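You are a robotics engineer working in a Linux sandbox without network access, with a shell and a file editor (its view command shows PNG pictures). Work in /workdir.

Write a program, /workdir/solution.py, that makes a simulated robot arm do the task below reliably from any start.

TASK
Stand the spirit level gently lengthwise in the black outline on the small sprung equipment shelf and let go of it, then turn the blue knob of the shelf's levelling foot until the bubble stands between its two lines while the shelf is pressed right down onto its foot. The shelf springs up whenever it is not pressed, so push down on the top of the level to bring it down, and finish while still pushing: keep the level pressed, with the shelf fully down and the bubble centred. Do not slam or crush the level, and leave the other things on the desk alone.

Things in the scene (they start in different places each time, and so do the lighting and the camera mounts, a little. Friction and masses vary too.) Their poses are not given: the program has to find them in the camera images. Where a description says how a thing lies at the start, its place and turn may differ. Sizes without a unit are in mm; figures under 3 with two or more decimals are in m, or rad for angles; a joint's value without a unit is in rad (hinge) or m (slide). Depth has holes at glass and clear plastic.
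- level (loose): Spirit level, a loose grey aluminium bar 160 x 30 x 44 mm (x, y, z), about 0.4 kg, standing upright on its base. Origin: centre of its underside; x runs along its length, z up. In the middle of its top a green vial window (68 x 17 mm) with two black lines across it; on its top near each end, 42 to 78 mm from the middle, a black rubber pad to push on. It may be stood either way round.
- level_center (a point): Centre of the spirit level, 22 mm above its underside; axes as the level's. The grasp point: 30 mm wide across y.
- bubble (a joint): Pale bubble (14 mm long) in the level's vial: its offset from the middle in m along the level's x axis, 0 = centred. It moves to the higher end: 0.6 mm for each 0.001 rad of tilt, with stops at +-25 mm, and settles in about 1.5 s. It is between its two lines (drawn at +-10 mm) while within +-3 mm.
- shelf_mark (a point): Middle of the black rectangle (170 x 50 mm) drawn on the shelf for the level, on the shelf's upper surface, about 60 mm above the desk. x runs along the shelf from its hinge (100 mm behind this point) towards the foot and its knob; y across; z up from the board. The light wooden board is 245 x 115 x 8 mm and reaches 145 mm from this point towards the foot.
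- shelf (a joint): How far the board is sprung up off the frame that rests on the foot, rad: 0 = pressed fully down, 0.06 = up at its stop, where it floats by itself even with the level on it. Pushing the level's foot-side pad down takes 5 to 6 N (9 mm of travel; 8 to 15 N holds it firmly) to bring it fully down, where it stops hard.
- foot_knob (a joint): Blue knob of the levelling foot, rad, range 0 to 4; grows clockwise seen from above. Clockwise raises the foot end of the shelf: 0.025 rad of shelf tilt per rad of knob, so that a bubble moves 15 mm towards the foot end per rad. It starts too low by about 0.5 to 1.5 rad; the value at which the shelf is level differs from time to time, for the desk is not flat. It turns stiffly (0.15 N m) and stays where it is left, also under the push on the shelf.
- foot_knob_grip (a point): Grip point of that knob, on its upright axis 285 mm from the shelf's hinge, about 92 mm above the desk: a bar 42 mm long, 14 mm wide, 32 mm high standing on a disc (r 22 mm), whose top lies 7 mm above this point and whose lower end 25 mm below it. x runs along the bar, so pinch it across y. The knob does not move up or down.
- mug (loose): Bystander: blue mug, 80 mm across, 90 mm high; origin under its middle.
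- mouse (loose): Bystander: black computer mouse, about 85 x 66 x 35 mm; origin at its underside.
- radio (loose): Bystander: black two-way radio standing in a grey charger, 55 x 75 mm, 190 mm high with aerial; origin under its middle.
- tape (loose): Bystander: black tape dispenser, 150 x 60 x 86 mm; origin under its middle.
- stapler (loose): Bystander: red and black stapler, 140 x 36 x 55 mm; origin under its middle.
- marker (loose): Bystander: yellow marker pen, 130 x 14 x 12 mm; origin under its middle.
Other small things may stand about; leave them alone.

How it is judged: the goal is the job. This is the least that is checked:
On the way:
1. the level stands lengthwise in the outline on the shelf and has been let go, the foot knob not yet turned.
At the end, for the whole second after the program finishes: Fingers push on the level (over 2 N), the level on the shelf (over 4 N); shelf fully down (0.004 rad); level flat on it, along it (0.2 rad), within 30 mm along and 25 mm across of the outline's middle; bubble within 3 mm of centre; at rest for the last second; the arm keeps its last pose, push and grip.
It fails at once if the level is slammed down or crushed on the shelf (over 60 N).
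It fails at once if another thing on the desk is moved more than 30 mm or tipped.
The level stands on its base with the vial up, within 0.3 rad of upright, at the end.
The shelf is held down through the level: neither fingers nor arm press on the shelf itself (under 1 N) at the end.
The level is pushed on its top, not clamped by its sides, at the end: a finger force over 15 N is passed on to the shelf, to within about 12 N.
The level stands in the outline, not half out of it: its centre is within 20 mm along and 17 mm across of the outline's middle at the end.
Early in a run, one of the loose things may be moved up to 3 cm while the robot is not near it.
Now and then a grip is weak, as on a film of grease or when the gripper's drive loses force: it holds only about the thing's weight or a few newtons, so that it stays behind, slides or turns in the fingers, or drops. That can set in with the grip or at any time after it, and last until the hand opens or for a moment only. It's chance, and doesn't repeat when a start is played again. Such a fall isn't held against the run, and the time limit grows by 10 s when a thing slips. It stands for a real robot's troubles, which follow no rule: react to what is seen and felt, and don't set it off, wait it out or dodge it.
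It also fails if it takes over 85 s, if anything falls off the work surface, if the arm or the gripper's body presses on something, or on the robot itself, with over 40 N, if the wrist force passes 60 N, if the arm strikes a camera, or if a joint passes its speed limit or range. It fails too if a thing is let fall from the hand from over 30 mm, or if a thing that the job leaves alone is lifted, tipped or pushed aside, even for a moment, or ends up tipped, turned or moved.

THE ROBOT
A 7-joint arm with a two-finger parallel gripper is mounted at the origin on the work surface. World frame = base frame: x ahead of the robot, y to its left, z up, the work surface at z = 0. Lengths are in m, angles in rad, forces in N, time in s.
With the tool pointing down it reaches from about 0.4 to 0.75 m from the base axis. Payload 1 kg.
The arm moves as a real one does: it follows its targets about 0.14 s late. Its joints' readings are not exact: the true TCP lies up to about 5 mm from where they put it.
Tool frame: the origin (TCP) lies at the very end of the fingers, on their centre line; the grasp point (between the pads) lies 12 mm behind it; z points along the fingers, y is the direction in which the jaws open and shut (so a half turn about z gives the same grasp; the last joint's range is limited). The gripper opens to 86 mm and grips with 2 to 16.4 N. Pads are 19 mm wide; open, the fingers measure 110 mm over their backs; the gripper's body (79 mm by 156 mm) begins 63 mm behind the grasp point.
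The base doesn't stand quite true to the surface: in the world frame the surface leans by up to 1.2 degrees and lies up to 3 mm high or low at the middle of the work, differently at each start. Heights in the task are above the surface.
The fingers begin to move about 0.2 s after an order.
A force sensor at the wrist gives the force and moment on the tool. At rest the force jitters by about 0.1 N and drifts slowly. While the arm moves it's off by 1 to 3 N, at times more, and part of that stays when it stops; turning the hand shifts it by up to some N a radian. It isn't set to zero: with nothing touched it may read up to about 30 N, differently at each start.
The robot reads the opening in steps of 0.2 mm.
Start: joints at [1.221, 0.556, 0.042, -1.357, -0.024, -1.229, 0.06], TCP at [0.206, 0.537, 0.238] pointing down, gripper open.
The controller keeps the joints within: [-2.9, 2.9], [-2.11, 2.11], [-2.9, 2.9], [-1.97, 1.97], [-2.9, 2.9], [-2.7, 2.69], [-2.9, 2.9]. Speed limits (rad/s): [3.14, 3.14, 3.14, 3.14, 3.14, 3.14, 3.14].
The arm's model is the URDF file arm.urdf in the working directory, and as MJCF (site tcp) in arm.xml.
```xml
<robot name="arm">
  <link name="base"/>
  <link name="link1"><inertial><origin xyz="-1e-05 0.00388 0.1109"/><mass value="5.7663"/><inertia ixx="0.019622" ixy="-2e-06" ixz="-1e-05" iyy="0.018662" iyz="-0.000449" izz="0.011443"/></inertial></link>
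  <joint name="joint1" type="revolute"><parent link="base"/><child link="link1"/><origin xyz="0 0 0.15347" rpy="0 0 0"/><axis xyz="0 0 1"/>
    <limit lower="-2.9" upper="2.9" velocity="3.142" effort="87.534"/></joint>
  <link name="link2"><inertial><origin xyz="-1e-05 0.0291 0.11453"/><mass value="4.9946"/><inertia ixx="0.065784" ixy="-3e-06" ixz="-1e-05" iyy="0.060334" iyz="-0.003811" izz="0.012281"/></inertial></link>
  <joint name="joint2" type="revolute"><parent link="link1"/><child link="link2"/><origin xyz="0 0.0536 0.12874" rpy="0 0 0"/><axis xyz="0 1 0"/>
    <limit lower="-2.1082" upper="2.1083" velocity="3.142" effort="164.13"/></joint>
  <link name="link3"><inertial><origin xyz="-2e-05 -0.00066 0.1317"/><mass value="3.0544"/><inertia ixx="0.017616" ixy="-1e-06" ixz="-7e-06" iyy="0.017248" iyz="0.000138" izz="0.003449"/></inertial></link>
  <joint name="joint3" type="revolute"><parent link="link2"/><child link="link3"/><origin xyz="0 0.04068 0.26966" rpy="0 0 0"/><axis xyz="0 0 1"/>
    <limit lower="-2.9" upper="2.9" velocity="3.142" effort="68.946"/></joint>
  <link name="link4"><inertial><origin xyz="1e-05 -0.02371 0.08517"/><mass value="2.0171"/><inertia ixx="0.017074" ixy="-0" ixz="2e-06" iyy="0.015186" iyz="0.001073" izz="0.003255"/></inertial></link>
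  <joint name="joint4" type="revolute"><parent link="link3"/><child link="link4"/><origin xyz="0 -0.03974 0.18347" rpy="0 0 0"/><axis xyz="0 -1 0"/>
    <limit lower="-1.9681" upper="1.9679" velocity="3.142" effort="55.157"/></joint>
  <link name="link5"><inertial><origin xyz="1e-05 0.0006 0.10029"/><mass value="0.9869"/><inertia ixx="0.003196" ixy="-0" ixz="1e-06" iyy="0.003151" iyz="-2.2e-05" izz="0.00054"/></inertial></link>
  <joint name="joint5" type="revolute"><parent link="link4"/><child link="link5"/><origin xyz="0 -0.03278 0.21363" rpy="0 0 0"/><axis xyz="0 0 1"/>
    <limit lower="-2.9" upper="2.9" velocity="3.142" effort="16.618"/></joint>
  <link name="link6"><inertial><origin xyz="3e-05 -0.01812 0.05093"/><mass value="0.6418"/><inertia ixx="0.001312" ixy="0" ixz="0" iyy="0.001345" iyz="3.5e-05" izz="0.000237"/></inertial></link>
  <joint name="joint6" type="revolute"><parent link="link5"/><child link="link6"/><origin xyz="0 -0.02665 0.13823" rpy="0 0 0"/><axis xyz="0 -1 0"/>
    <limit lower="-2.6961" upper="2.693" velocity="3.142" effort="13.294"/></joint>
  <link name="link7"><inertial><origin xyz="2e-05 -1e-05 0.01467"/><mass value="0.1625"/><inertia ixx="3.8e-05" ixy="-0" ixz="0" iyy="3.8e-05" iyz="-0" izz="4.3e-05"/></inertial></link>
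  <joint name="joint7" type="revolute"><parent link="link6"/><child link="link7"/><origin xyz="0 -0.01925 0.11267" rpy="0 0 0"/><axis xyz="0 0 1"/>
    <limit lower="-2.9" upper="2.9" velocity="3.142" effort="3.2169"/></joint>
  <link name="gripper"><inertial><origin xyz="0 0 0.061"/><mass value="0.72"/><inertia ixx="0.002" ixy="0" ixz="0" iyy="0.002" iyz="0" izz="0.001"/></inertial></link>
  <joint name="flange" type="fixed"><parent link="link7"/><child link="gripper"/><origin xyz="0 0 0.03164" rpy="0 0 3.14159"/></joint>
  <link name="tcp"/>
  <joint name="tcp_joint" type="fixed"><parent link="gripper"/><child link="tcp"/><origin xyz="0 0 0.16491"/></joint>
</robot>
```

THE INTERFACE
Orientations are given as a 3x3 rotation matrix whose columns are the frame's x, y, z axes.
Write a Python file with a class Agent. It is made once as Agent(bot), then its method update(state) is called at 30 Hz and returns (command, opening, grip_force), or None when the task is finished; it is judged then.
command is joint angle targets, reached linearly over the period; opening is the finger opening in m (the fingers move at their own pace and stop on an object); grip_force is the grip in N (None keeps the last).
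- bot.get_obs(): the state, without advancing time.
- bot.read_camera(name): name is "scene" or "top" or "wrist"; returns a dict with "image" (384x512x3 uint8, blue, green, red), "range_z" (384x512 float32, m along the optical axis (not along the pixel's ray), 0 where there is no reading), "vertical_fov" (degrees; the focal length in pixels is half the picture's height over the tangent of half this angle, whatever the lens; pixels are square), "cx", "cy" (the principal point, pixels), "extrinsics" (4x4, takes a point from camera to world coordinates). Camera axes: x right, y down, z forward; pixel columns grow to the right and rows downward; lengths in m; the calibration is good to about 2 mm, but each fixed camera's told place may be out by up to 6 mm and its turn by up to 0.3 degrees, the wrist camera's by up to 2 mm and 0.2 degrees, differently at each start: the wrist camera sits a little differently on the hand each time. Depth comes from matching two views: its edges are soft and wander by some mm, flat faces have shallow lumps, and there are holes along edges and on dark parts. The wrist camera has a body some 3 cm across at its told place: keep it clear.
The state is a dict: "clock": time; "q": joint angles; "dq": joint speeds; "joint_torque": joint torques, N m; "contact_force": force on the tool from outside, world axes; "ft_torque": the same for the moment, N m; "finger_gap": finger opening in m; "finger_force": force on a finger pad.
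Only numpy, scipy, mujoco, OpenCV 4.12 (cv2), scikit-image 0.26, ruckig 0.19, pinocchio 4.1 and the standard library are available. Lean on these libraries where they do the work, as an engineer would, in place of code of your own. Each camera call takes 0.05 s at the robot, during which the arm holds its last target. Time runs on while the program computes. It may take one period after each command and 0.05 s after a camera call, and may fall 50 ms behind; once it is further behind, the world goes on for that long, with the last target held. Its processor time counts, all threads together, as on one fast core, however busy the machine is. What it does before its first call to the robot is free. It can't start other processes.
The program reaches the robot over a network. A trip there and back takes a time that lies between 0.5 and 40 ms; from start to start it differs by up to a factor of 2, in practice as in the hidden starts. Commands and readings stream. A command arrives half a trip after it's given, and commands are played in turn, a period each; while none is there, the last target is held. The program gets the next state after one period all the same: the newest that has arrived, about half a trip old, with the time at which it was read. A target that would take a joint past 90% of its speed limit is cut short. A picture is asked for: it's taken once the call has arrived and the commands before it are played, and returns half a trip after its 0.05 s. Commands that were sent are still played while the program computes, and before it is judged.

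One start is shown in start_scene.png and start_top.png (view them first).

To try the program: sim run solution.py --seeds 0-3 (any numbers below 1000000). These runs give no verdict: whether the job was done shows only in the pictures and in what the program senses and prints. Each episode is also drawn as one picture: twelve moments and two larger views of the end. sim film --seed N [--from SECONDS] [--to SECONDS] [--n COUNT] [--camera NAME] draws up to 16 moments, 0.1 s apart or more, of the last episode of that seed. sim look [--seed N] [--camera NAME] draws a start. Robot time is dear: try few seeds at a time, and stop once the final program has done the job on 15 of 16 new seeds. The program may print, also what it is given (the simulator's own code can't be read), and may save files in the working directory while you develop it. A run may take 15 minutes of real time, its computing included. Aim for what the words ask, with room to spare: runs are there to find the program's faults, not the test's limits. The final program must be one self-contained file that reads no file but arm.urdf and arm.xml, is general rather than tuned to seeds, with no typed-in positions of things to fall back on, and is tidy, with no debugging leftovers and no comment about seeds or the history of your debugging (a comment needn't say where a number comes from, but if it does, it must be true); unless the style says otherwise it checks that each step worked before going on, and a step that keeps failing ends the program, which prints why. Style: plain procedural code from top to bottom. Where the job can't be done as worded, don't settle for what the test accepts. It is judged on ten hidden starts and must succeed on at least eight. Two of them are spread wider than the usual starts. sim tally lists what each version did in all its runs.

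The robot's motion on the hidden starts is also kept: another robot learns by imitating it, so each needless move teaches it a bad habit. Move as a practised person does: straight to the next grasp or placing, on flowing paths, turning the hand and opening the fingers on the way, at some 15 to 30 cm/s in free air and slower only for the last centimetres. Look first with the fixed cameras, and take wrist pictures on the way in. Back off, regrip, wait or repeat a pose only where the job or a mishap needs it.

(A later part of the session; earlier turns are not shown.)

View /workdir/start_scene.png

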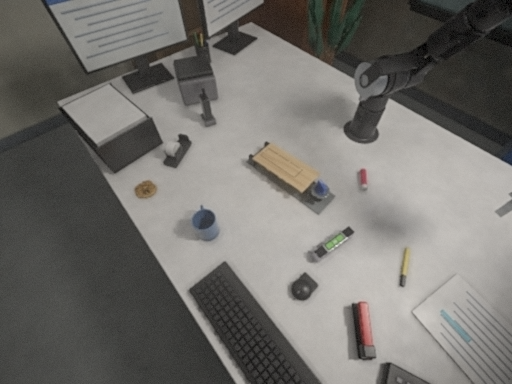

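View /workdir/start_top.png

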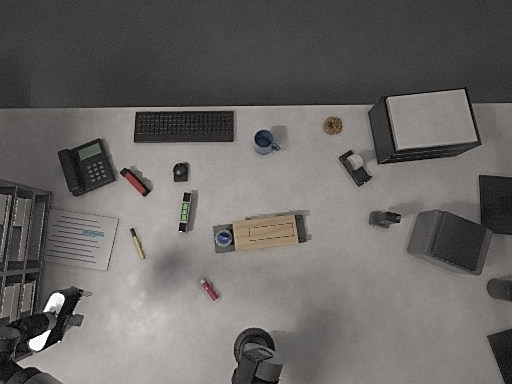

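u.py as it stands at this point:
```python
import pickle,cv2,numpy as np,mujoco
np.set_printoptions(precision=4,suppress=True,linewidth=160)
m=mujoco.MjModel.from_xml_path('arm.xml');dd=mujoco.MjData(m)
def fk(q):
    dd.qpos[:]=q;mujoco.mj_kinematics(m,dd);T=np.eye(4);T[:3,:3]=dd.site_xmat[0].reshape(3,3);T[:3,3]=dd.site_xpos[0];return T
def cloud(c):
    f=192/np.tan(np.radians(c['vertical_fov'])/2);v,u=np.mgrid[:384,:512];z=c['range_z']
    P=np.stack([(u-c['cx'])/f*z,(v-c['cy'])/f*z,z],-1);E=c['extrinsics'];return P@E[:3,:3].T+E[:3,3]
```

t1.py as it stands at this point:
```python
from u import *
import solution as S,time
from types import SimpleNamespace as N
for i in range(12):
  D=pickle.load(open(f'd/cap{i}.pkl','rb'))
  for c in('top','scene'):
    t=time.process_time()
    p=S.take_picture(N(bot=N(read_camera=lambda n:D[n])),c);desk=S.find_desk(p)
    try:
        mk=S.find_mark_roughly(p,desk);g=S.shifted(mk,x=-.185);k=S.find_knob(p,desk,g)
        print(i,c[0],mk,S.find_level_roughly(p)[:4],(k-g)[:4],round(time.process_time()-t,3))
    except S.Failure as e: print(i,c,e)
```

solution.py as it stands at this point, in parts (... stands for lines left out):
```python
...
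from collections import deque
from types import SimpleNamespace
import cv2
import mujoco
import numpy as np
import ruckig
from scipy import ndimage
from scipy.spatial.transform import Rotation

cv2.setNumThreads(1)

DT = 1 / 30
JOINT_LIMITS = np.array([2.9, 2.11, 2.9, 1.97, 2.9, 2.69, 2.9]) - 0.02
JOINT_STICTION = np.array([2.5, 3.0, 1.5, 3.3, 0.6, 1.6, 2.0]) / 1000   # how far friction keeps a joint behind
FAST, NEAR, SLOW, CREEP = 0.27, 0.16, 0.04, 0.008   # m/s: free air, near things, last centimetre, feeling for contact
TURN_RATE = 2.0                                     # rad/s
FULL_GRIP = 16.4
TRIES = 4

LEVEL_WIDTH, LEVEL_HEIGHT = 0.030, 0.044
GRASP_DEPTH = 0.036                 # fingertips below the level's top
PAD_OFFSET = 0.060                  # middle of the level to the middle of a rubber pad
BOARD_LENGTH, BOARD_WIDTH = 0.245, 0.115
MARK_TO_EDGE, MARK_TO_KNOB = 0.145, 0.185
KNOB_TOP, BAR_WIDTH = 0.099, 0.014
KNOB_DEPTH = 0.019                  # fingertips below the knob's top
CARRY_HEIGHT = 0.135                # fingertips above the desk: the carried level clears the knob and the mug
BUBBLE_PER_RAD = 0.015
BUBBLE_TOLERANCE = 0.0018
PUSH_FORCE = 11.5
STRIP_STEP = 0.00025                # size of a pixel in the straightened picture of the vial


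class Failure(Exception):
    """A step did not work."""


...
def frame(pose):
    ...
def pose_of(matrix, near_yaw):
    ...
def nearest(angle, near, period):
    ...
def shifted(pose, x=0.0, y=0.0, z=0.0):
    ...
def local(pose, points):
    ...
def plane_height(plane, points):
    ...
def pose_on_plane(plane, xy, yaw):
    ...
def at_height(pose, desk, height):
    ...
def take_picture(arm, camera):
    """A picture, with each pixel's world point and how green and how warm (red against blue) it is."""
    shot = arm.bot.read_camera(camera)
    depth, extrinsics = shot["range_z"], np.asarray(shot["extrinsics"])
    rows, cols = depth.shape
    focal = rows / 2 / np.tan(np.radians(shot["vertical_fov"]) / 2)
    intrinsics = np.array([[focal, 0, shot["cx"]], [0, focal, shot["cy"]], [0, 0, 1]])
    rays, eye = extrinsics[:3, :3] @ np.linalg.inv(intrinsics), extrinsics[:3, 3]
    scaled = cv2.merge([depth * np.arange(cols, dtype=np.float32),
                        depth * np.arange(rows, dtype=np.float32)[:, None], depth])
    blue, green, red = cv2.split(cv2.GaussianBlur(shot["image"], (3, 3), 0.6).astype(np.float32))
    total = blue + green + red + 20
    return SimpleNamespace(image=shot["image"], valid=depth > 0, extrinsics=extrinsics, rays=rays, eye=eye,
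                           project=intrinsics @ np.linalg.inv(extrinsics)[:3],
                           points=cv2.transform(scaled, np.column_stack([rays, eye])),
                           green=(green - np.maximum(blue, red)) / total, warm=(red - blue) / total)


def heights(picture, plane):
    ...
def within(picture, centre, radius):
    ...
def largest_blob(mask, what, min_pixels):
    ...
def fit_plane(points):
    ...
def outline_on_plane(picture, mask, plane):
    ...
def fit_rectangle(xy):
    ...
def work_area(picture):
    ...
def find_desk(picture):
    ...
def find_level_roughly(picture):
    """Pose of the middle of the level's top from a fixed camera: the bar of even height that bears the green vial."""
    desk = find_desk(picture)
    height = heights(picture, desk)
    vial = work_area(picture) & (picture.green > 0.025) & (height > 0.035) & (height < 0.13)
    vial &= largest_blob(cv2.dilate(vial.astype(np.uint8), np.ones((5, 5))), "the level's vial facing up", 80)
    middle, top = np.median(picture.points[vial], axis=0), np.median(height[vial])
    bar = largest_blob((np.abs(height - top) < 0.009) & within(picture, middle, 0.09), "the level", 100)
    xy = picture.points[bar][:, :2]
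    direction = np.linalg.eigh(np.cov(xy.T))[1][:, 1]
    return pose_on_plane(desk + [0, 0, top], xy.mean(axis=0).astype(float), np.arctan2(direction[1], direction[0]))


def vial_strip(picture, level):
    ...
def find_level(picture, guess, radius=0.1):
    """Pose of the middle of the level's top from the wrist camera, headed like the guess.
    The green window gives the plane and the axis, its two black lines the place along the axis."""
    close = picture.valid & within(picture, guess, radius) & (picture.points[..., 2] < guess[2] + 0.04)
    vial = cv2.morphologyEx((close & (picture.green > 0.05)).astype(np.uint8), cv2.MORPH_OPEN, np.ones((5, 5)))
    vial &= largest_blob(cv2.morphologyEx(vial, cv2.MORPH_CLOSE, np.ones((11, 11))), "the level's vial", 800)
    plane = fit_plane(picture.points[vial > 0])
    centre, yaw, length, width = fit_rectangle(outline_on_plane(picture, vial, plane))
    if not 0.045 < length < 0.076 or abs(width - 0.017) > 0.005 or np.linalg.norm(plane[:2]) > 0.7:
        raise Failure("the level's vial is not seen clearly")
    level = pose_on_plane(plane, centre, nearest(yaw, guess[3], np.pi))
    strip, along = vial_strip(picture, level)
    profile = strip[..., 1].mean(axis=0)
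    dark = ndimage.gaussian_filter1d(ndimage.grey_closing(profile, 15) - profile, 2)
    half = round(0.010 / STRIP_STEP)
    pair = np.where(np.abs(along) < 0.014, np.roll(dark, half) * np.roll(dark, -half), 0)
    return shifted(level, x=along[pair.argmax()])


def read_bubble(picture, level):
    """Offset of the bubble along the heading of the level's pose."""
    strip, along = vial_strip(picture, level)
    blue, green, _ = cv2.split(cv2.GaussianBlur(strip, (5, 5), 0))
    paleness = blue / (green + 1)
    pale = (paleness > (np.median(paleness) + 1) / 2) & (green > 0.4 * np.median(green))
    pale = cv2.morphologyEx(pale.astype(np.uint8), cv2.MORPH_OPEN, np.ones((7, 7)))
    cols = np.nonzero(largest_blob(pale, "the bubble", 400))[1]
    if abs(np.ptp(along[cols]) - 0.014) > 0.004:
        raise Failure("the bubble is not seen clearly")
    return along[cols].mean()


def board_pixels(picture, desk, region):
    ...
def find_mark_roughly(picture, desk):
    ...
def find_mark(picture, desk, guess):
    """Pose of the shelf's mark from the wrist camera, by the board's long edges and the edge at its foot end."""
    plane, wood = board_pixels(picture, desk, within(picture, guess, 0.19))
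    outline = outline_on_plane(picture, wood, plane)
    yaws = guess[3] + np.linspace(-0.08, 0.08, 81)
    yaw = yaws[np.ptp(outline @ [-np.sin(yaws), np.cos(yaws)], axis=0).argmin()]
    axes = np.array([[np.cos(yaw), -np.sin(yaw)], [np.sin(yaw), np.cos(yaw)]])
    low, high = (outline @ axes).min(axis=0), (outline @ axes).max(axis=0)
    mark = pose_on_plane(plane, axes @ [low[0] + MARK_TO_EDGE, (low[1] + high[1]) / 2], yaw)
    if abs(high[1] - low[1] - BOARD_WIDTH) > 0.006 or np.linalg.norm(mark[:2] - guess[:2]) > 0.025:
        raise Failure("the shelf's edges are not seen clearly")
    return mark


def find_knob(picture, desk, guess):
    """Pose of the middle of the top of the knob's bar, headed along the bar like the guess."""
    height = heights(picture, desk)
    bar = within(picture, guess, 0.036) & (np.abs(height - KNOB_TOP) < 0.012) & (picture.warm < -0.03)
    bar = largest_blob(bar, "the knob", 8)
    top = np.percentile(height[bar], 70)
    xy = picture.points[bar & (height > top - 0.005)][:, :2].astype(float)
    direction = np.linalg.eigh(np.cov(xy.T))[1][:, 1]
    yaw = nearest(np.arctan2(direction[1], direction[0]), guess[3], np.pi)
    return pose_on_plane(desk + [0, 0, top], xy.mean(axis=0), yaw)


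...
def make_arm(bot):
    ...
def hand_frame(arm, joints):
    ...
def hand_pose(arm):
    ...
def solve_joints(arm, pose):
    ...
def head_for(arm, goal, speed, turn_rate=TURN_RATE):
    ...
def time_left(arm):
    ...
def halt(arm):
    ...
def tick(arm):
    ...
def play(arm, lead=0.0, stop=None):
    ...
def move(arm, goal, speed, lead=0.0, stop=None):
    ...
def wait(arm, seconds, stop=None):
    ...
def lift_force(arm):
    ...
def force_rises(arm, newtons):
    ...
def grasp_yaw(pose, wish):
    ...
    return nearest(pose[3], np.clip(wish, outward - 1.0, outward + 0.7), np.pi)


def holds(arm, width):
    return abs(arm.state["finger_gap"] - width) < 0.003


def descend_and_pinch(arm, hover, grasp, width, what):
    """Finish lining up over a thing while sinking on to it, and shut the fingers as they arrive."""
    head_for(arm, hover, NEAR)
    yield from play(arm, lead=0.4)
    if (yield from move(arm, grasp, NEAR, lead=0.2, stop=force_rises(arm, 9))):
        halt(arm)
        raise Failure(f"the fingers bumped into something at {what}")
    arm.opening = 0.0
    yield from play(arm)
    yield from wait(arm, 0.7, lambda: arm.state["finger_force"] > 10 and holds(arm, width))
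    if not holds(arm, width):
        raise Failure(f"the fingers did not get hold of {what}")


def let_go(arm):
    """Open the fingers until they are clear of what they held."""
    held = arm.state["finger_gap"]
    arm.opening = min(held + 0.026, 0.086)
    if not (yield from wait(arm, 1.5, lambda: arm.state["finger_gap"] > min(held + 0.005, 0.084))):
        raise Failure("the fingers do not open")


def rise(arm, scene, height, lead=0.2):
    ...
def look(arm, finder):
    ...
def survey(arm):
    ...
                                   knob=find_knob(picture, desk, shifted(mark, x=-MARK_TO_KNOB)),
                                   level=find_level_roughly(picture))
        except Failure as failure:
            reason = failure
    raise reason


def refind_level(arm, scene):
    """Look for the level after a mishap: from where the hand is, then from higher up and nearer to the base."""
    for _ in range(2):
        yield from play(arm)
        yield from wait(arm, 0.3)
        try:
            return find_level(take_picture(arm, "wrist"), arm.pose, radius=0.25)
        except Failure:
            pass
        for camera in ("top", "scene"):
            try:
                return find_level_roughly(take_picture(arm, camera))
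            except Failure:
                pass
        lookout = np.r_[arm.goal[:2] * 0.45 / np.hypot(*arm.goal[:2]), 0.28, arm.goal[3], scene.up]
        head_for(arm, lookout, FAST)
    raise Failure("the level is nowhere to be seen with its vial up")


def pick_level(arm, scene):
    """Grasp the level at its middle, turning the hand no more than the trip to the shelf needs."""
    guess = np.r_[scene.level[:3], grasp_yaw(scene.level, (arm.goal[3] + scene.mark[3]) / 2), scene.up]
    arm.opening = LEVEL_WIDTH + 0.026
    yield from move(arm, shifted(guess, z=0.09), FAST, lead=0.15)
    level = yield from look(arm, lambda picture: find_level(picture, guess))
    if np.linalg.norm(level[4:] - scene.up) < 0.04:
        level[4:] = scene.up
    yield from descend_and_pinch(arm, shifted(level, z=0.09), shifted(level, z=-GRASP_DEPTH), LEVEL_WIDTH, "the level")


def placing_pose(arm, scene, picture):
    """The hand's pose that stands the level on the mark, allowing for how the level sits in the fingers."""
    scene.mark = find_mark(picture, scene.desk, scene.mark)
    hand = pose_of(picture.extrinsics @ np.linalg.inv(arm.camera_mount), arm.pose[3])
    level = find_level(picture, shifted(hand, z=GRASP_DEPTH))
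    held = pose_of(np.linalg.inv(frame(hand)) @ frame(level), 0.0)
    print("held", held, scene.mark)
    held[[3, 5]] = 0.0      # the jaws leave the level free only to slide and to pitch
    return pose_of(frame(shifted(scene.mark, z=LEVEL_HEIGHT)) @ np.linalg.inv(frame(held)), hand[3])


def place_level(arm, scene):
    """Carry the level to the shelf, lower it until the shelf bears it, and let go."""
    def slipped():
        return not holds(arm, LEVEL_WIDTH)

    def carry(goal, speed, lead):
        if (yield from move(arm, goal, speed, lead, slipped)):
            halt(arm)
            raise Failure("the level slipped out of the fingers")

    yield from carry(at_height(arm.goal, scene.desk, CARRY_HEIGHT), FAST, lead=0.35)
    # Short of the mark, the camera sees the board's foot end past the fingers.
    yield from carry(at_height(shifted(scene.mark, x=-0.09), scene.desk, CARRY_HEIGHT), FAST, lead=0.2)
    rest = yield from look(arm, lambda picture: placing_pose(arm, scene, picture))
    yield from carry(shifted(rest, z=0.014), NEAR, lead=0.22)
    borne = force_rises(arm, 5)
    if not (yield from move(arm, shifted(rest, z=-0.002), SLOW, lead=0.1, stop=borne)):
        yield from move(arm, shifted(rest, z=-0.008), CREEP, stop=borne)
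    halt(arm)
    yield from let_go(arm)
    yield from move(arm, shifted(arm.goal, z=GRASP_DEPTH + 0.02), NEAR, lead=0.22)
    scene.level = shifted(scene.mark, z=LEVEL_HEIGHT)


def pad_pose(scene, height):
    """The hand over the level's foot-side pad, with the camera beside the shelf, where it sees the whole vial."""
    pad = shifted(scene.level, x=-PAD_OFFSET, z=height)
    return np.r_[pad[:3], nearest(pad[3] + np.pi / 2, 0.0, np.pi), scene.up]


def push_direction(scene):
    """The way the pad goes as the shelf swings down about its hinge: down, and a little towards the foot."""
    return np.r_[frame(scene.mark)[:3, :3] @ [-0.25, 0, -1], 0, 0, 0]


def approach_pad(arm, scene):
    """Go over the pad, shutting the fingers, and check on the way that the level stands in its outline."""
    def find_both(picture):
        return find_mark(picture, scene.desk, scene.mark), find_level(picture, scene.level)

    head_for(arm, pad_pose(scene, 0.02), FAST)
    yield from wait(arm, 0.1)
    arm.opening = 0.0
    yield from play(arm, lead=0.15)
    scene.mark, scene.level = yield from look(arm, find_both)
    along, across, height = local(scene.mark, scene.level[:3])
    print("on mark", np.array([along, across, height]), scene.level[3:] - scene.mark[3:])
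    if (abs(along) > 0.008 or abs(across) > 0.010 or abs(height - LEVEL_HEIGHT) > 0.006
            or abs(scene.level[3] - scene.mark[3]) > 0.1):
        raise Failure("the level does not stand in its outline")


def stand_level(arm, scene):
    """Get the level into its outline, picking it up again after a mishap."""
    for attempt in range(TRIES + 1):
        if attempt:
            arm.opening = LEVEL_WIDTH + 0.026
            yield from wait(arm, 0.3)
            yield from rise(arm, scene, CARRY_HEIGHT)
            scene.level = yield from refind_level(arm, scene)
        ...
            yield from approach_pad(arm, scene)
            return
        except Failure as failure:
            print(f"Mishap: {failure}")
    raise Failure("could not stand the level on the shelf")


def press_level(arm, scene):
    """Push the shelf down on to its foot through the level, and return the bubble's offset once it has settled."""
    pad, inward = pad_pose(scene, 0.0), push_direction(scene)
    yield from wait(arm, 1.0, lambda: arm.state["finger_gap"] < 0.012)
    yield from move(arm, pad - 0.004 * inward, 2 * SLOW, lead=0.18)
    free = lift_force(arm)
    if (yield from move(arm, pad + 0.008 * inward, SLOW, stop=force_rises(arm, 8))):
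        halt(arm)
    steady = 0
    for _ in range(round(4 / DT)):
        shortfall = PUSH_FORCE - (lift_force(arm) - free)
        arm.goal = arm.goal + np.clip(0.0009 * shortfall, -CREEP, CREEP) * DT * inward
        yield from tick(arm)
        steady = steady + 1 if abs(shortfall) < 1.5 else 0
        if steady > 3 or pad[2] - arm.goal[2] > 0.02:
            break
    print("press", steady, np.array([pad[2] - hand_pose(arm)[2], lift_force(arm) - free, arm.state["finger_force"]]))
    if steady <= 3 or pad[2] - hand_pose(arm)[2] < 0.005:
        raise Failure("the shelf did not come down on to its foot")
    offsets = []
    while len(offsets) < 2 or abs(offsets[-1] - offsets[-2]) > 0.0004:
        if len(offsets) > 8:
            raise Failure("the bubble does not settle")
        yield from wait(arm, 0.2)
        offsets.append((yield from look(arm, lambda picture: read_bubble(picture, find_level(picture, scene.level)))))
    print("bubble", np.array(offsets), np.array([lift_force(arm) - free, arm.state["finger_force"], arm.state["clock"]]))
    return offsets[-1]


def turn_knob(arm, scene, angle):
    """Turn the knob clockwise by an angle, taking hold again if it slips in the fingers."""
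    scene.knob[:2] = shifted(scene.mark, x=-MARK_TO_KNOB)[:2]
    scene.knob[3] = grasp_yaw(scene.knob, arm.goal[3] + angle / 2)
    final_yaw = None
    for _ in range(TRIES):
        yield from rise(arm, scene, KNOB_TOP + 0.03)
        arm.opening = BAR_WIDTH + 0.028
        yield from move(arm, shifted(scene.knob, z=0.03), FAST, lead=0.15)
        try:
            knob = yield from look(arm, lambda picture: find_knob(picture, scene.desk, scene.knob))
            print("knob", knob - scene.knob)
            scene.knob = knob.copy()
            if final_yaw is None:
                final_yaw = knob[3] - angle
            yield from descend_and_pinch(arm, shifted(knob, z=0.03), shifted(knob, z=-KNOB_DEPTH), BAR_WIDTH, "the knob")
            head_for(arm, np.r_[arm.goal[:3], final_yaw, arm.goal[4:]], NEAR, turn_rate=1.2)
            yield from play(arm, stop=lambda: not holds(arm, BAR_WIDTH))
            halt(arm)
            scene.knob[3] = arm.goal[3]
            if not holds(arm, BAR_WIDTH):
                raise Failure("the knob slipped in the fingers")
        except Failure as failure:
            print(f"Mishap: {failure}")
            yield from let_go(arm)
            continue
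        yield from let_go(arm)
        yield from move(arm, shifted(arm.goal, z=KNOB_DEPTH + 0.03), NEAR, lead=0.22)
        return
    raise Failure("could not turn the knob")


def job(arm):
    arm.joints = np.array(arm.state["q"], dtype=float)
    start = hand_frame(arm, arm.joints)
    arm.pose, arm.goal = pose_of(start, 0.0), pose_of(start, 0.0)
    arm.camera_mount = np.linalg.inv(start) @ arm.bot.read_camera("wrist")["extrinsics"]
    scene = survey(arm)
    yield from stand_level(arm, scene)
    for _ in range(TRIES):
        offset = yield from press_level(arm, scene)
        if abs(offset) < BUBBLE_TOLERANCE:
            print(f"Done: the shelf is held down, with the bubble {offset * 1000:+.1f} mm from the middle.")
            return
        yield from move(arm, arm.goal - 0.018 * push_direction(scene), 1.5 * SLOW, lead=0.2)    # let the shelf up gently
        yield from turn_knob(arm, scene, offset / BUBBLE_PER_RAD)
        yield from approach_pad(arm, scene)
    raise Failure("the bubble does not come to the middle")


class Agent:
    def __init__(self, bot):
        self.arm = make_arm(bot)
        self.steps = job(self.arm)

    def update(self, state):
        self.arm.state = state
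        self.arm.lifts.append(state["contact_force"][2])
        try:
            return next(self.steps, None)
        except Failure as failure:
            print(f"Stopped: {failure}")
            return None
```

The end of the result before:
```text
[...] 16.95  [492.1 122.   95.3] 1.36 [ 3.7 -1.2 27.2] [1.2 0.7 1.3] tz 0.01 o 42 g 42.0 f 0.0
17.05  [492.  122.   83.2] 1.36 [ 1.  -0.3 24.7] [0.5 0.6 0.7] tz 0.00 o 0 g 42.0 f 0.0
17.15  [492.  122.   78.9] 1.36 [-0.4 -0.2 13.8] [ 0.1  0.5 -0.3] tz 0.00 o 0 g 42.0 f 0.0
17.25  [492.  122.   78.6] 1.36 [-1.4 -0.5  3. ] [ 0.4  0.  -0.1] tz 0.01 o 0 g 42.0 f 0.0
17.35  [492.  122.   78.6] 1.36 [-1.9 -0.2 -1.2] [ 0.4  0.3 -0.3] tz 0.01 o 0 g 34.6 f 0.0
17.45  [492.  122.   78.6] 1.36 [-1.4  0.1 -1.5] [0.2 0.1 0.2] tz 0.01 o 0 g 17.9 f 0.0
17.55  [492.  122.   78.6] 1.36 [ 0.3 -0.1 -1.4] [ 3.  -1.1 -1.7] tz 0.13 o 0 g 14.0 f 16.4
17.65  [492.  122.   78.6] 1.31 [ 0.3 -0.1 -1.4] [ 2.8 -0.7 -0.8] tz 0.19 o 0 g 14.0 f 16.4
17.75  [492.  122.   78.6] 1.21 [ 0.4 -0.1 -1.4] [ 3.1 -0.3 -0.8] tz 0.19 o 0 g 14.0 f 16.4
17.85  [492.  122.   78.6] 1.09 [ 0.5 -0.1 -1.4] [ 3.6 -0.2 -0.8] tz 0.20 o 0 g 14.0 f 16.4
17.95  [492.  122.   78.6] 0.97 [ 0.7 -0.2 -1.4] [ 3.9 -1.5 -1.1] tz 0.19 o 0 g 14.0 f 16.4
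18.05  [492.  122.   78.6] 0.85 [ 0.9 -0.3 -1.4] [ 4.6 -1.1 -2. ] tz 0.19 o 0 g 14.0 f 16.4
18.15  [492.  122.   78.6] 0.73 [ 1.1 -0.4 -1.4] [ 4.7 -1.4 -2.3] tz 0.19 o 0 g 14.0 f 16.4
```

```bash
cd /workdir; cat > t5.py <<'E'
from u import *
import solution as S,sys
from types import SimpleNamespace as N
def pic(d):return S.take_picture(N(bot=N(read_camera=lambda n:d)),0)
for sd in sys.argv[1:]:
  L=pickle.load(open(f'd/seed{sd}.pkl','rb'));p=pic(L['pics'][1][2]);desk=S.find_desk(p);m0=S.find_mark_roughly(p,desk)
  op=np.array([c[0][1] if c[0] else 0 for c in L['cmd']]);gap=np.array([s['finger_gap'] for s in L['st']])
  rel=[i for i in range(1,len(op)-1) if op[i]>0 and op[i-1]==0 and abs(gap[i]-.03)<.002][-1]
  a=[x for x in L['pics'] if x[0]<rel][-1];b=[x for x in L['pics'] if x[0]>rel][0]
  ma=S.find_mark(pic(a[2]),desk,m0);pb=pic(b[2]);mb=S.find_mark(pb,desk,m0)
  xs=np.arange(-95,-75,.1)/1e3;T=pb.project@S.frame(mb);vals=[]
  sg=np.sign(S.local(mb,pb.eye)[1])
  for y in np.linspace(.017,.022,5)*sg:
    uv=T@np.array([xs,xs*0+y,xs*0,xs*0+1]);vals.append(cv2.remap(pb.image[...,2].astype('f4'),(uv[0]/uv[2]).astype('f4')[None],(uv[1]/uv[2]).astype('f4')[None],1)[0])
  print(sd,'carry-vs-after',S.local(mb,ma[:3])*1e3,'line',xs[np.mean(vals,0).argmin()].round(4),'track',(fk(L['st'][rel+5]['q'])[:3,3]-L['cmd'][rel][1][:3])@S.frame(mb)[:3,:3]*1e3,'lvl',S.local(mb,S.find_level(pb,S.shifted(mb,z=.044))[:3])*1e3)
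E
python3 t5.py 7 8 9 10 11 12 14
```

```text
7 carry-vs-after [ 1.0692  0.4282 -0.187 ] line -0.0862 track [3.1295 0.2579 1.6293] lvl [ 4.3146  0.3856 43.5303]
8 carry-vs-after [1.182  0.1848 0.2278] line -0.0862 track [ 2.0223 -0.1648  0.6458] lvl [ 3.4668 -0.9683 43.594 ]
9 carry-vs-after [ 0.5767 -1.4584  0.5546] line -0.0862 track [1.912  0.1328 0.8431] lvl [ 2.8401  0.0937 43.5016]
10 carry-vs-after [1.0169 1.498  0.3622] line -0.086 track [ 0.5668 -0.2086 -0.0281] lvl [ 2.081  -0.5185 43.5535]
11 carry-vs-after [-1.2294 -0.3371 -0.1576] line -0.0867 track [ 2.169  -0.5061  0.903 ] lvl [ 2.3581 -0.6141 43.4272]
12 carry-vs-after [ 1.2034 -0.9947  0.2229] line -0.0867 track [2.7221 0.1887 0.8725] lvl [ 3.2648  0.2782 43.4362]
14 carry-vs-after [-0.1829 -0.695   0.3167] line -0.0862 track [0.9573 0.7943 1.2592] lvl [ 2.1649 -0.1726 43.4905]
```

```bash
cd /workdir; python3 - <<'E'
s=open('solution.py').read()
def rep(a,b):
    global s
    assert s.count(a)==1,a
    s=s.replace(a,b)
def cut(a,b,new):
    global s
    i=s.index(a);j=s.index(b,i) if b else len(s);s=s[:i]+new+s[j:]
rep("[2.5, 3.0, 1.5, 3.3, 0.6, 1.6, 2.0]","[1.6, 2.5, 1.2, 2.7, 0.5, 1.3, 1.6]")
rep("GRASP_DEPTH = 0.036","GRASP_DEPTH = 0.034")
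rep('''    total = blue + green + red + 20
''','')
rep("green=(green - np.maximum(blue, red)) / total, warm=(red - blue) / total)","green=green - np.maximum(blue, red), warm=(red - blue) / (blue + green + red + 20))")
rep('''how green and how warm (red against blue) it is."""''','''how green and how warm (red against blue) it is.
    Green is a plain difference of grey levels, which glare on the vial changes little."""''')
rep("picture.green > 0.025","picture.green > VIAL_GREEN");rep("picture.green > 0.05","picture.green > VIAL_GREEN")
rep("STRIP_STEP = ","VIAL_GREEN = 8                      # grey levels by which green tops red and blue in the vial\nSTRIP_STEP = ")
rep('''    direction = np.linalg.eigh(np.cov(xy.T))[1][:, 1]
    return pose_on_plane(desk + [0, 0, top], xy.mean(axis=0).astype(float), np.arctan2(direction[1], direction[0]))''','''    variances, axes = np.linalg.eigh(np.cov(xy.T))
    width, length = np.sqrt(12 * variances)
    if width > 0.039 or length < 0.09:
        raise Failure("cannot see the level standing on its base")
    return pose_on_plane(desk + [0, 0, top], xy.mean(axis=0).astype(float), np.arctan2(axes[1, 1], axes[0, 1]))''')
cut('''    blue, green, _ = cv2.split(cv2.GaussianBlur(strip''','''    cols = np.nonzero''','''    blue, green, red = cv2.split(cv2.GaussianBlur(strip, (5, 5), 0))
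    tint = green - (blue + red) / 2
    liquid = ndimage.median_filter(np.r_[tint[:5], tint[-5:]].mean(axis=0), 25)     # beside the bubble's track
    pale = cv2.morphologyEx((tint < liquid / 2).astype(np.uint8), cv2.MORPH_OPEN, np.ones((9, 9)))
''')
rep('''    mark = pose_on_plane(plane, axes @ [low[0] + MARK_TO_EDGE, (low[1] + high[1]) / 2], yaw)
    if abs(high[1] - low[1] - BOARD_WIDTH) > 0.006 or''','''    fringe = (BOARD_WIDTH - (high[1] - low[1])) / 2     # how much of each edge the picture misses
    mark = pose_on_plane(plane, axes @ [low[0] - fringe + MARK_TO_EDGE, (low[1] + high[1]) / 2], yaw)
    if abs(fringe) > 0.003 or''')
cut("def descend_and_pinch","def let_go",'''def swoop(arm, pose, high, low):
    """Travel to `high` above a pose and curve down towards `low` above it; return while still sinking."""
    yield from move(arm, shifted(pose, z=high), FAST, lead=0.35)
    head_for(arm, shifted(pose, z=low), NEAR)
    yield from wait(arm, 0.2)


def descend_and_pinch(arm, top, above, depth, width, what):
    """Line up with the top of a thing while sinking on to it, and shut the fingers as they arrive."""
    head_for(arm, shifted(top, z=above), NEAR)
    yield from play(arm, lead=0.32)
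    if (yield from move(arm, shifted(top, z=-depth), NEAR, lead=0.2, stop=force_rises(arm, 9))):
        halt(arm)
        raise Failure(f"the fingers bumped into something at {what}")
    arm.opening = 0.0
    yield from play(arm)
    yield from wait(arm, 0.7, lambda: arm.state["finger_force"] > 10 and holds(arm, width))
    if not holds(arm, width):
        raise Failure(f"the fingers did not get hold of {what}")


''')
cut("def pick_level","def pad_pose",'''def pick_level(arm, scene):
    """Grasp the level at its middle, turning the hand no more than the trip to the shelf needs."""
    guess = np.r_[scene.level[:3], grasp_yaw(scene.level, (arm.goal[3] + scene.mark[3]) / 2), scene.up]
    arm.opening = LEVEL_WIDTH + 0.026
    yield from swoop(arm, guess, min(0.11, max(0.06, arm.goal[2] - guess[2])), 0.055)
    level = yield from look(arm, lambda picture: find_level(picture, guess))
    if np.linalg.norm(level[4:] - scene.up) < 0.04:
        level[4:] = scene.up
    yield from descend_and_pinch(arm, level, 0.055, GRASP_DEPTH, LEVEL_WIDTH, "the level")


def placing_pose(arm, scene):
    """The hand's pose that stands the level on the mark, allowing for how the level sits in the fingers.
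    For what the picture does not show, the earlier estimate stands: the placing is checked afterwards."""
    picture = take_picture(arm, "wrist")
    hand = pose_of(picture.extrinsics @ np.linalg.inv(arm.camera_mount), arm.pose[3])
    level = shifted(hand, z=GRASP_DEPTH)
    with suppress(Failure):
        scene.mark = find_mark(picture, scene.desk, scene.mark)
    with suppress(Failure):
        level = find_level(picture, level)
    held = pose_of(np.linalg.inv(frame(hand)) @ frame(level), 0.0)
    print("held", held, scene.mark)
    held[[3, 5]] = 0.0      # the jaws leave the level free only to slide and to pitch
    return pose_of(frame(shifted(scene.mark, z=LEVEL_HEIGHT)) @ np.linalg.inv(frame(held)), hand[3])


def carry(arm, goal, speed, lead):
    if (yield from move(arm, goal, speed, lead, stop=lambda: arm.state["finger_gap"] < LEVEL_WIDTH - 0.005)):
        halt(arm)
        raise Failure("the level slipped out of the fingers")


def place_level(arm, scene):
    """Carry the level to the shelf, lower it until the shelf bears it, and let go."""
    yield from carry(arm, at_height(arm.goal, scene.desk, CARRY_HEIGHT), FAST, lead=0.38)
    # Short of the mark, the camera sees the board's foot end past the fingers.
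    yield from carry(arm, at_height(shifted(scene.mark, x=-0.09), scene.desk, CARRY_HEIGHT), FAST, lead=0.35)
    head_for(arm, shifted(scene.mark, z=LEVEL_HEIGHT - GRASP_DEPTH + 0.02), NEAR)
    yield from wait(arm, 0.17)
    rest = placing_pose(arm, scene)
    head_for(arm, shifted(rest, z=0.016), SLOW)
    yield from carry(arm, arm.goal, NEAR, lead=0.22)
    borne = force_rises(arm, 5)
    if not (yield from move(arm, shifted(rest, z=-0.002), SLOW, lead=0.1, stop=borne)):
        yield from move(arm, shifted(rest, z=-0.008), CREEP, stop=borne)
    halt(arm)
    yield from let_go(arm)
    yield from move(arm, shifted(arm.goal, z=GRASP_DEPTH + 0.022), NEAR, lead=0.3)
    scene.level = shifted(scene.mark, z=LEVEL_HEIGHT)


def stands_in_outline(scene):
    along, across, height = local(scene.mark, scene.level[:3])
    turn = nearest(scene.level[3] - scene.mark[3], 0.0, np.pi)
    return abs(along) < 0.007 and abs(across) + 0.08 * abs(turn) < 0.011 and abs(height - LEVEL_HEIGHT) < 0.006


''')
rep('''    head_for(arm, shifted(rest, z=0.016), SLOW)
    yield from carry(arm, arm.goal, NEAR, lead=0.22)
''','''    yield from carry(arm, shifted(rest, z=0.014), SLOW, lead=0.22)
''')
rep("[-0.25, 0, -1]","[-0.3, 0, -1]")
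cut("def approach_pad","def press_level",'''def approach_pad(arm, scene):
    """Go over the pad, shutting the fingers, and check on the way that the level stands in its outline."""
    def find_both(picture):
        with suppress(Failure):
            scene.mark = find_mark(picture, scene.desk, scene.mark)
        return find_level(picture, scene.level)

    scene.level[3] = nearest(scene.level[3], scene.mark[3], np.pi)
    head_for(arm, pad_pose(scene, 0.022), FAST)
    yield from wait(arm, 0.1)
    arm.opening = 0.0
    yield from play(arm, lead=0.25)
    yield from move(arm, pad_pose(scene, 0.014), SLOW, lead=0.25)
    scene.level = yield from look(arm, find_both)
    print("on mark", local(scene.mark, scene.level[:3]), scene.level[3:] - scene.mark[3:])
    if not stands_in_outline(scene):
        raise Failure("the level does not stand in its outline")


''')
cut("def turn_knob","class Agent",'''def turn_knob(arm, scene, angle):
    """Turn the knob clockwise by an angle, taking hold again if it slips in the fingers."""
    scene.knob[:2] = shifted(scene.mark, x=-MARK_TO_KNOB)[:2]
    scene.knob[3] = grasp_yaw(scene.knob, arm.goal[3] + angle / 2)
    final_yaw = None
    for _ in range(TRIES):
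        yield from rise(arm, scene, KNOB_TOP + 0.035)
        arm.opening = BAR_WIDTH + 0.028
        yield from swoop(arm, scene.knob, 0.035, 0.016)
        try:
            knob = yield from look(arm, lambda picture: find_knob(picture, scene.desk, scene.knob))
            print("knob", knob - scene.knob)
            scene.knob = knob
            if final_yaw is None:
                final_yaw = knob[3] - angle
            yield from descend_and_pinch(arm, knob, 0.016, KNOB_DEPTH, BAR_WIDTH, "the knob")
            head_for(arm, np.r_[arm.goal[:3], final_yaw, arm.goal[4:]], NEAR, turn_rate=1.2)
            slipped = yield from play(arm, stop=lambda: not holds(arm, BAR_WIDTH))
            halt(arm)
            scene.knob[3] = arm.goal[3]
            if slipped:
                raise Failure("the knob slipped in the fingers")
        except Failure as failure:
            print(f"Mishap: {failure}")
            yield from let_go(arm)
            continue
        yield from let_go(arm)
        yield from move(arm, shifted(arm.goal, z=KNOB_DEPTH + 0.035), NEAR, lead=0.32)
        return
    raise Failure("could not turn the knob")


def level_shelf(arm, scene):
    """Press and read the bubble, turning the knob in between, until it is centred. Ends pressing."""
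    for _ in range(TRIES):
        yield from approach_pad(arm, scene)
        offset = yield from press_level(arm, scene)
        if abs(offset) < BUBBLE_TOLERANCE:
            return offset
        yield from move(arm, arm.goal - 0.018 * push_direction(scene), 1.5 * SLOW, lead=0.2)    # let the shelf up gently
        yield from turn_knob(arm, scene, offset / BUBBLE_PER_RAD)
    raise Failure("the bubble does not come to the middle")


def job(arm):
    arm.joints = np.array(arm.state["q"], dtype=float)
    start = hand_frame(arm, arm.joints)
    arm.pose, arm.goal = pose_of(start, 0.0), pose_of(start, 0.0)
    arm.camera_mount = np.linalg.inv(start) @ arm.bot.read_camera("wrist")["extrinsics"]
    scene = survey(arm)
    for attempt in range(TRIES):
        if attempt:
            scene.level = yield from refind_level(arm, scene)
        try:
            if not stands_in_outline(scene):
                yield from pick_level(arm, scene)
                yield from place_level(arm, scene)
            offset = yield from level_shelf(arm, scene)
            print(f"Done: the shelf is held down, with the bubble {offset * 1000:+.1f} mm from the middle.")
            return
        except Failure as failure:
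            print(f"Mishap: {failure}")
    raise Failure("too many mishaps")


''')
cut("def refind_level","def pick_level",'''def refind_level(arm, scene):
    """After a mishap, free the hand and look for the level: from just above, then from higher and nearer the base."""
    if arm.state["finger_gap"] > 0.002:
        yield from let_go(arm)
    yield from rise(arm, scene, CARRY_HEIGHT + 0.02)
    arm.opening = LEVEL_WIDTH + 0.026
    for far in (False, True):
        if far:
            head_for(arm, np.r_[arm.goal[:2] * 0.45 / np.hypot(*arm.goal[:2]), 0.28, arm.goal[3], scene.up], FAST)
        yield from play(arm)
        yield from wait(arm, 0.2)
        with suppress(Failure):
            return find_level(take_picture(arm, "wrist"), arm.pose, radius=0.25)
        for camera in ("top", "scene"):
            with suppress(Failure):
                return find_level_roughly(take_picture(arm, camera))
    raise Failure("the level is nowhere to be seen with its vial up")


''')
rep("from types","from contextlib import suppress\nfrom types")
open('solution.py','w').write(s)
E
python3 t5.py 7 8 9 10 11 12 14; OMP_NUM_THREADS=1 python3 t1.py | cut -c1-120
cat > t6.py <<'E'
from u import *
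import solution as S,sys
from types import SimpleNamespace as N
def pic(d):return S.take_picture(N(bot=N(read_camera=lambda n:d)),0)
for sd in range(1,15):
  L=pickle.load(open(f'd/seed{sd}.pkl','rb'));o=[]
  for k,n,d in L['pics'][2:]:
    if n!='wrist':continue
    g=L['cmd'][k-1][1].copy();g[3]=-1.57;g[2]+=.03;p=pic(d)
    try:
        l=S.find_level(p,g,.13)
        try:o.append(f"{S.read_bubble(p,l)*1e3:.1f}")
        except S.Failure as e:o.append('b?')
    except S.Failure as e:o.append('-')
  print(sd,*o)
E
python3 t6.py
```

```text
7 carry-vs-after [ 0.7511  0.4257 -0.184 ] line -0.086 track [3.1295 0.2579 1.6293] lvl [ 4.6354  0.392  43.5403]
8 carry-vs-after [0.9724 0.1875 0.2294] line -0.0857 track [ 2.0223 -0.1648  0.6458] lvl [ 3.9763 -0.9668 43.6049]
9 carry-vs-after [ 0.5558 -1.4571  0.554 ] line -0.0856 track [1.912  0.1328 0.8431] lvl [ 3.4789 -0.0654 43.4633]
10 carry-vs-after [0.5226 1.4962 0.3621] line -0.0857 track [ 0.5668 -0.2086 -0.0281] lvl [ 2.3211 -0.5448 43.576 ]
11 carry-vs-after [-1.7788 -0.3325 -0.1512] line -0.0861 track [ 2.169  -0.5061  0.903 ] lvl [ 3.1758 -0.7174 43.3857]
12 carry-vs-after [ 0.932  -0.9995  0.2236] line -0.0862 track [2.7221 0.1887 0.8725] lvl [ 3.8962  0.3116 43.4554]
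14 carry-vs-after [-0.6076 -0.6934  0.3166] line -0.0858 track [0.9573 0.7943 1.2592] lvl [ 2.4863 -0.1917 43.5023]
0 t [ 0.5456 -0.0401  0.0692 -1.8095 -0.0037 -0.0548] [0.4642 0.3523 0.0534 2.5635] [-0.0001  0.0012  0.0251 -0.5412] 0.
0 s [ 0.5331 -0.0427  0.0711 -1.8121 -0.0095 -0.0499] [0.4572 0.3528 0.0562 2.5586] [ 0.0041  0.0053  0.0279 -0.6442] 0.
1 t [ 0.6444 -0.0575  0.058  -1.3395  0.0208 -0.0325] [0.5316 0.314  0.0413 1.4498] [ 0.0023  0.0038  0.0306 -0.4701] 0.
1 s [ 0.6488 -0.0631  0.0584 -1.3465  0.0132 -0.032 ] [0.5396 0.3095 0.0417 1.4392] [ 0.0023  0.0053  0.0294 -0.4632] 0.
2 t [ 0.474  -0.2287  0.0618 -1.7954 -0.0148 -0.0499] [0.5332 0.2716 0.049  2.4723] [-0.0026  0.0026  0.0283 -0.3634] 0.
2 s [ 0.4646 -0.2223  0.0549 -1.7801 -0.0155 -0.053 ] [0.5266 0.2787 0.0436 2.4827] [ 0.0044  0.006   0.0269 -0.5374] 0.
3 t [ 0.5111 -0.0806  0.0589 -1.5438 -0.0137 -0.0346] [0.4677 0.3179 0.0387 1.485 ] [-0.0032  0.0036  0.0302 -0.6765] 0.
3 s [ 0.5111 -0.0764  0.0585 -1.5395 -0.0218 -0.0339] [0.4683 0.3305 0.0382 1.4907] [-0.001   0.0057  0.0289 -0.4908] 0.
4 t [ 0.5534 -0.1894  0.0627 -1.7804 -0.0009 -0.0343] [0.5414 0.2042 0.0393 2.1785] [-0.0002  0.0016  0.0257 -0.6572] 0.
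4 s [ 0.5548 -0.1879  0.0696 -1.7702  0.0039 -0.0388] [0.5424 0.2076 0.0481 2.216 ] [ 0.006   0.0046  0.0263 -0.7187] 0.
5 t [ 0.6535 -0.0807  0.0571 -1.6855 -0.0044 -0.0563] [0.4974 0.2137 0.0413 1.0959] [-0.0006  0.0007  0.0269 -0.3976] 0.
5 s [ 0.6539 -0.0821  0.0635 -1.6869  0.007  -0.0545] [0.5004 0.215  0.0472 1.1074] [-0.0007  0.0041  0.0276 -0.2911] 0.
6 t [ 0.6253 -0.1437  0.0681 -1.6331  0.0161 -0.031 ] [0.4123 0.3833 0.0506 2.039 ] [ 0.0007 -0.0001  0.0274 -0.5276] 0.
6 s [ 0.6325 -0.1388  0.0656 -1.6263  0.0129 -0.0327] [0.4179 0.3933 0.0504 2.0236] [ 0.0015  0.0022  0.0296 -0.5345] 0.
7 t [ 0.6226 -0.1725  0.0657 -1.6967 -0.0215 -0.0556] [0.4498 0.4066 0.0526 1.5191] [ 0.0001  0.0007  0.0277 -0.6408] 0.
7 s [ 0.619  -0.1694  0.0648 -1.7086 -0.0193 -0.0524] [0.4521 0.4159 0.0532 1.4937] [ 0.0027  0.0045  0.0283 -0.6855] 0.
8 t [ 0.5214 -0.0659  0.0634 -1.436   0.0214 -0.0343] [ 0.5603  0.39    0.0434 -2.5002] [-0.0031  0.0002  0.0274 -0.305 
8 s [ 0.5263 -0.06    0.0632 -1.4056  0.0095 -0.0253] [ 0.5713  0.398   0.0402 -2.5055] [ 0.0035  0.0037  0.0296 -0.2164
9 t [ 0.6223 -0.1079  0.0626 -1.4481  0.0226 -0.0234] [ 0.5665  0.2319  0.04   -3.1091] [-0.0007 -0.0016  0.0282 -0.3125
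9 s [ 0.6133 -0.1075  0.0614 -1.4313  0.0208 -0.0304] [ 0.5612  0.2353  0.0411 -3.1126] [ 0.0004  0.0062  0.029  -0.3297
10 t [ 0.5782 -0.1265  0.0651 -1.7576  0.0104 -0.0553] [ 0.437   0.167   0.0502 -3.004 ] [-0.0025  0.0036  0.0263 -0.431
10 s [ 0.5801 -0.1174  0.0654 -1.7402  0.007  -0.0525] [ 0.4394  0.1753  0.0492 -2.9884] [ 0.0034  0.0037  0.0256 -0.581
11 t [ 0.5669 -0.1513  0.0619 -1.7933 -0.0121 -0.0342] [0.3907 0.3235 0.038  1.9878] [ 0.0001  0.002   0.0273 -0.611 ] 0
11 s [ 0.5693 -0.1521  0.0629 -1.8053 -0.0131 -0.0352] [0.3958 0.3243 0.0373 1.9982] [ 0.0033  0.0068  0.0271 -0.6989] 0
1 -0.2 -24.8 -16.6 19.5 19.4 - -25.1 0.6 0.5
2 -0.0 -18.5 -21.4 15.3 15.4 - -25.5 -0.1 0.1
3 0.0 -11.0 -19.1 -19.2 -19.0 -24.2 -19.0 17.0 17.1 - -25.1 0.4 0.9
4 -0.0 -15.9 -23.9 13.0 12.9 - -25.1 -0.1 -0.1
5 -0.1 -24.6 -23.2 13.6 13.6 - -25.1 0.4 0.4
6 0.2 -14.1 -18.7 17.5 17.4 - -25.1 0.6 0.6
7 0.1 -19.0 -22.7 14.3 14.7 - -25.2 -0.5 -0.0 -0.2
8 -0.1 -0.2 -0.1 -15.6 -18.6 16.6 18.6 18.6 - -24.9 -1.3 -0.1 0.0
9 -0.1 -6.8 -17.4 19.2 19.2 - -25.1 -0.1 0.2
10 0.2 -9.4 -25.2 10.4 12.0 12.1 - -25.3 -1.5 -0.2 0.1
11 0.1 -14.7 -24.9 11.8 12.2 12.0 - -25.3 -0.3 0.1 0.1
12 0.3 -15.8 -25.0 10.2 10.4 - -24.8 -0.5 -0.0 -0.1
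13 -0.2 -14.1 -24.5 - - - - - - - - - - - -
14 0.3 -13.2 -21.5 15.2 15.5 - -25.1 -0.6 -0.3
```

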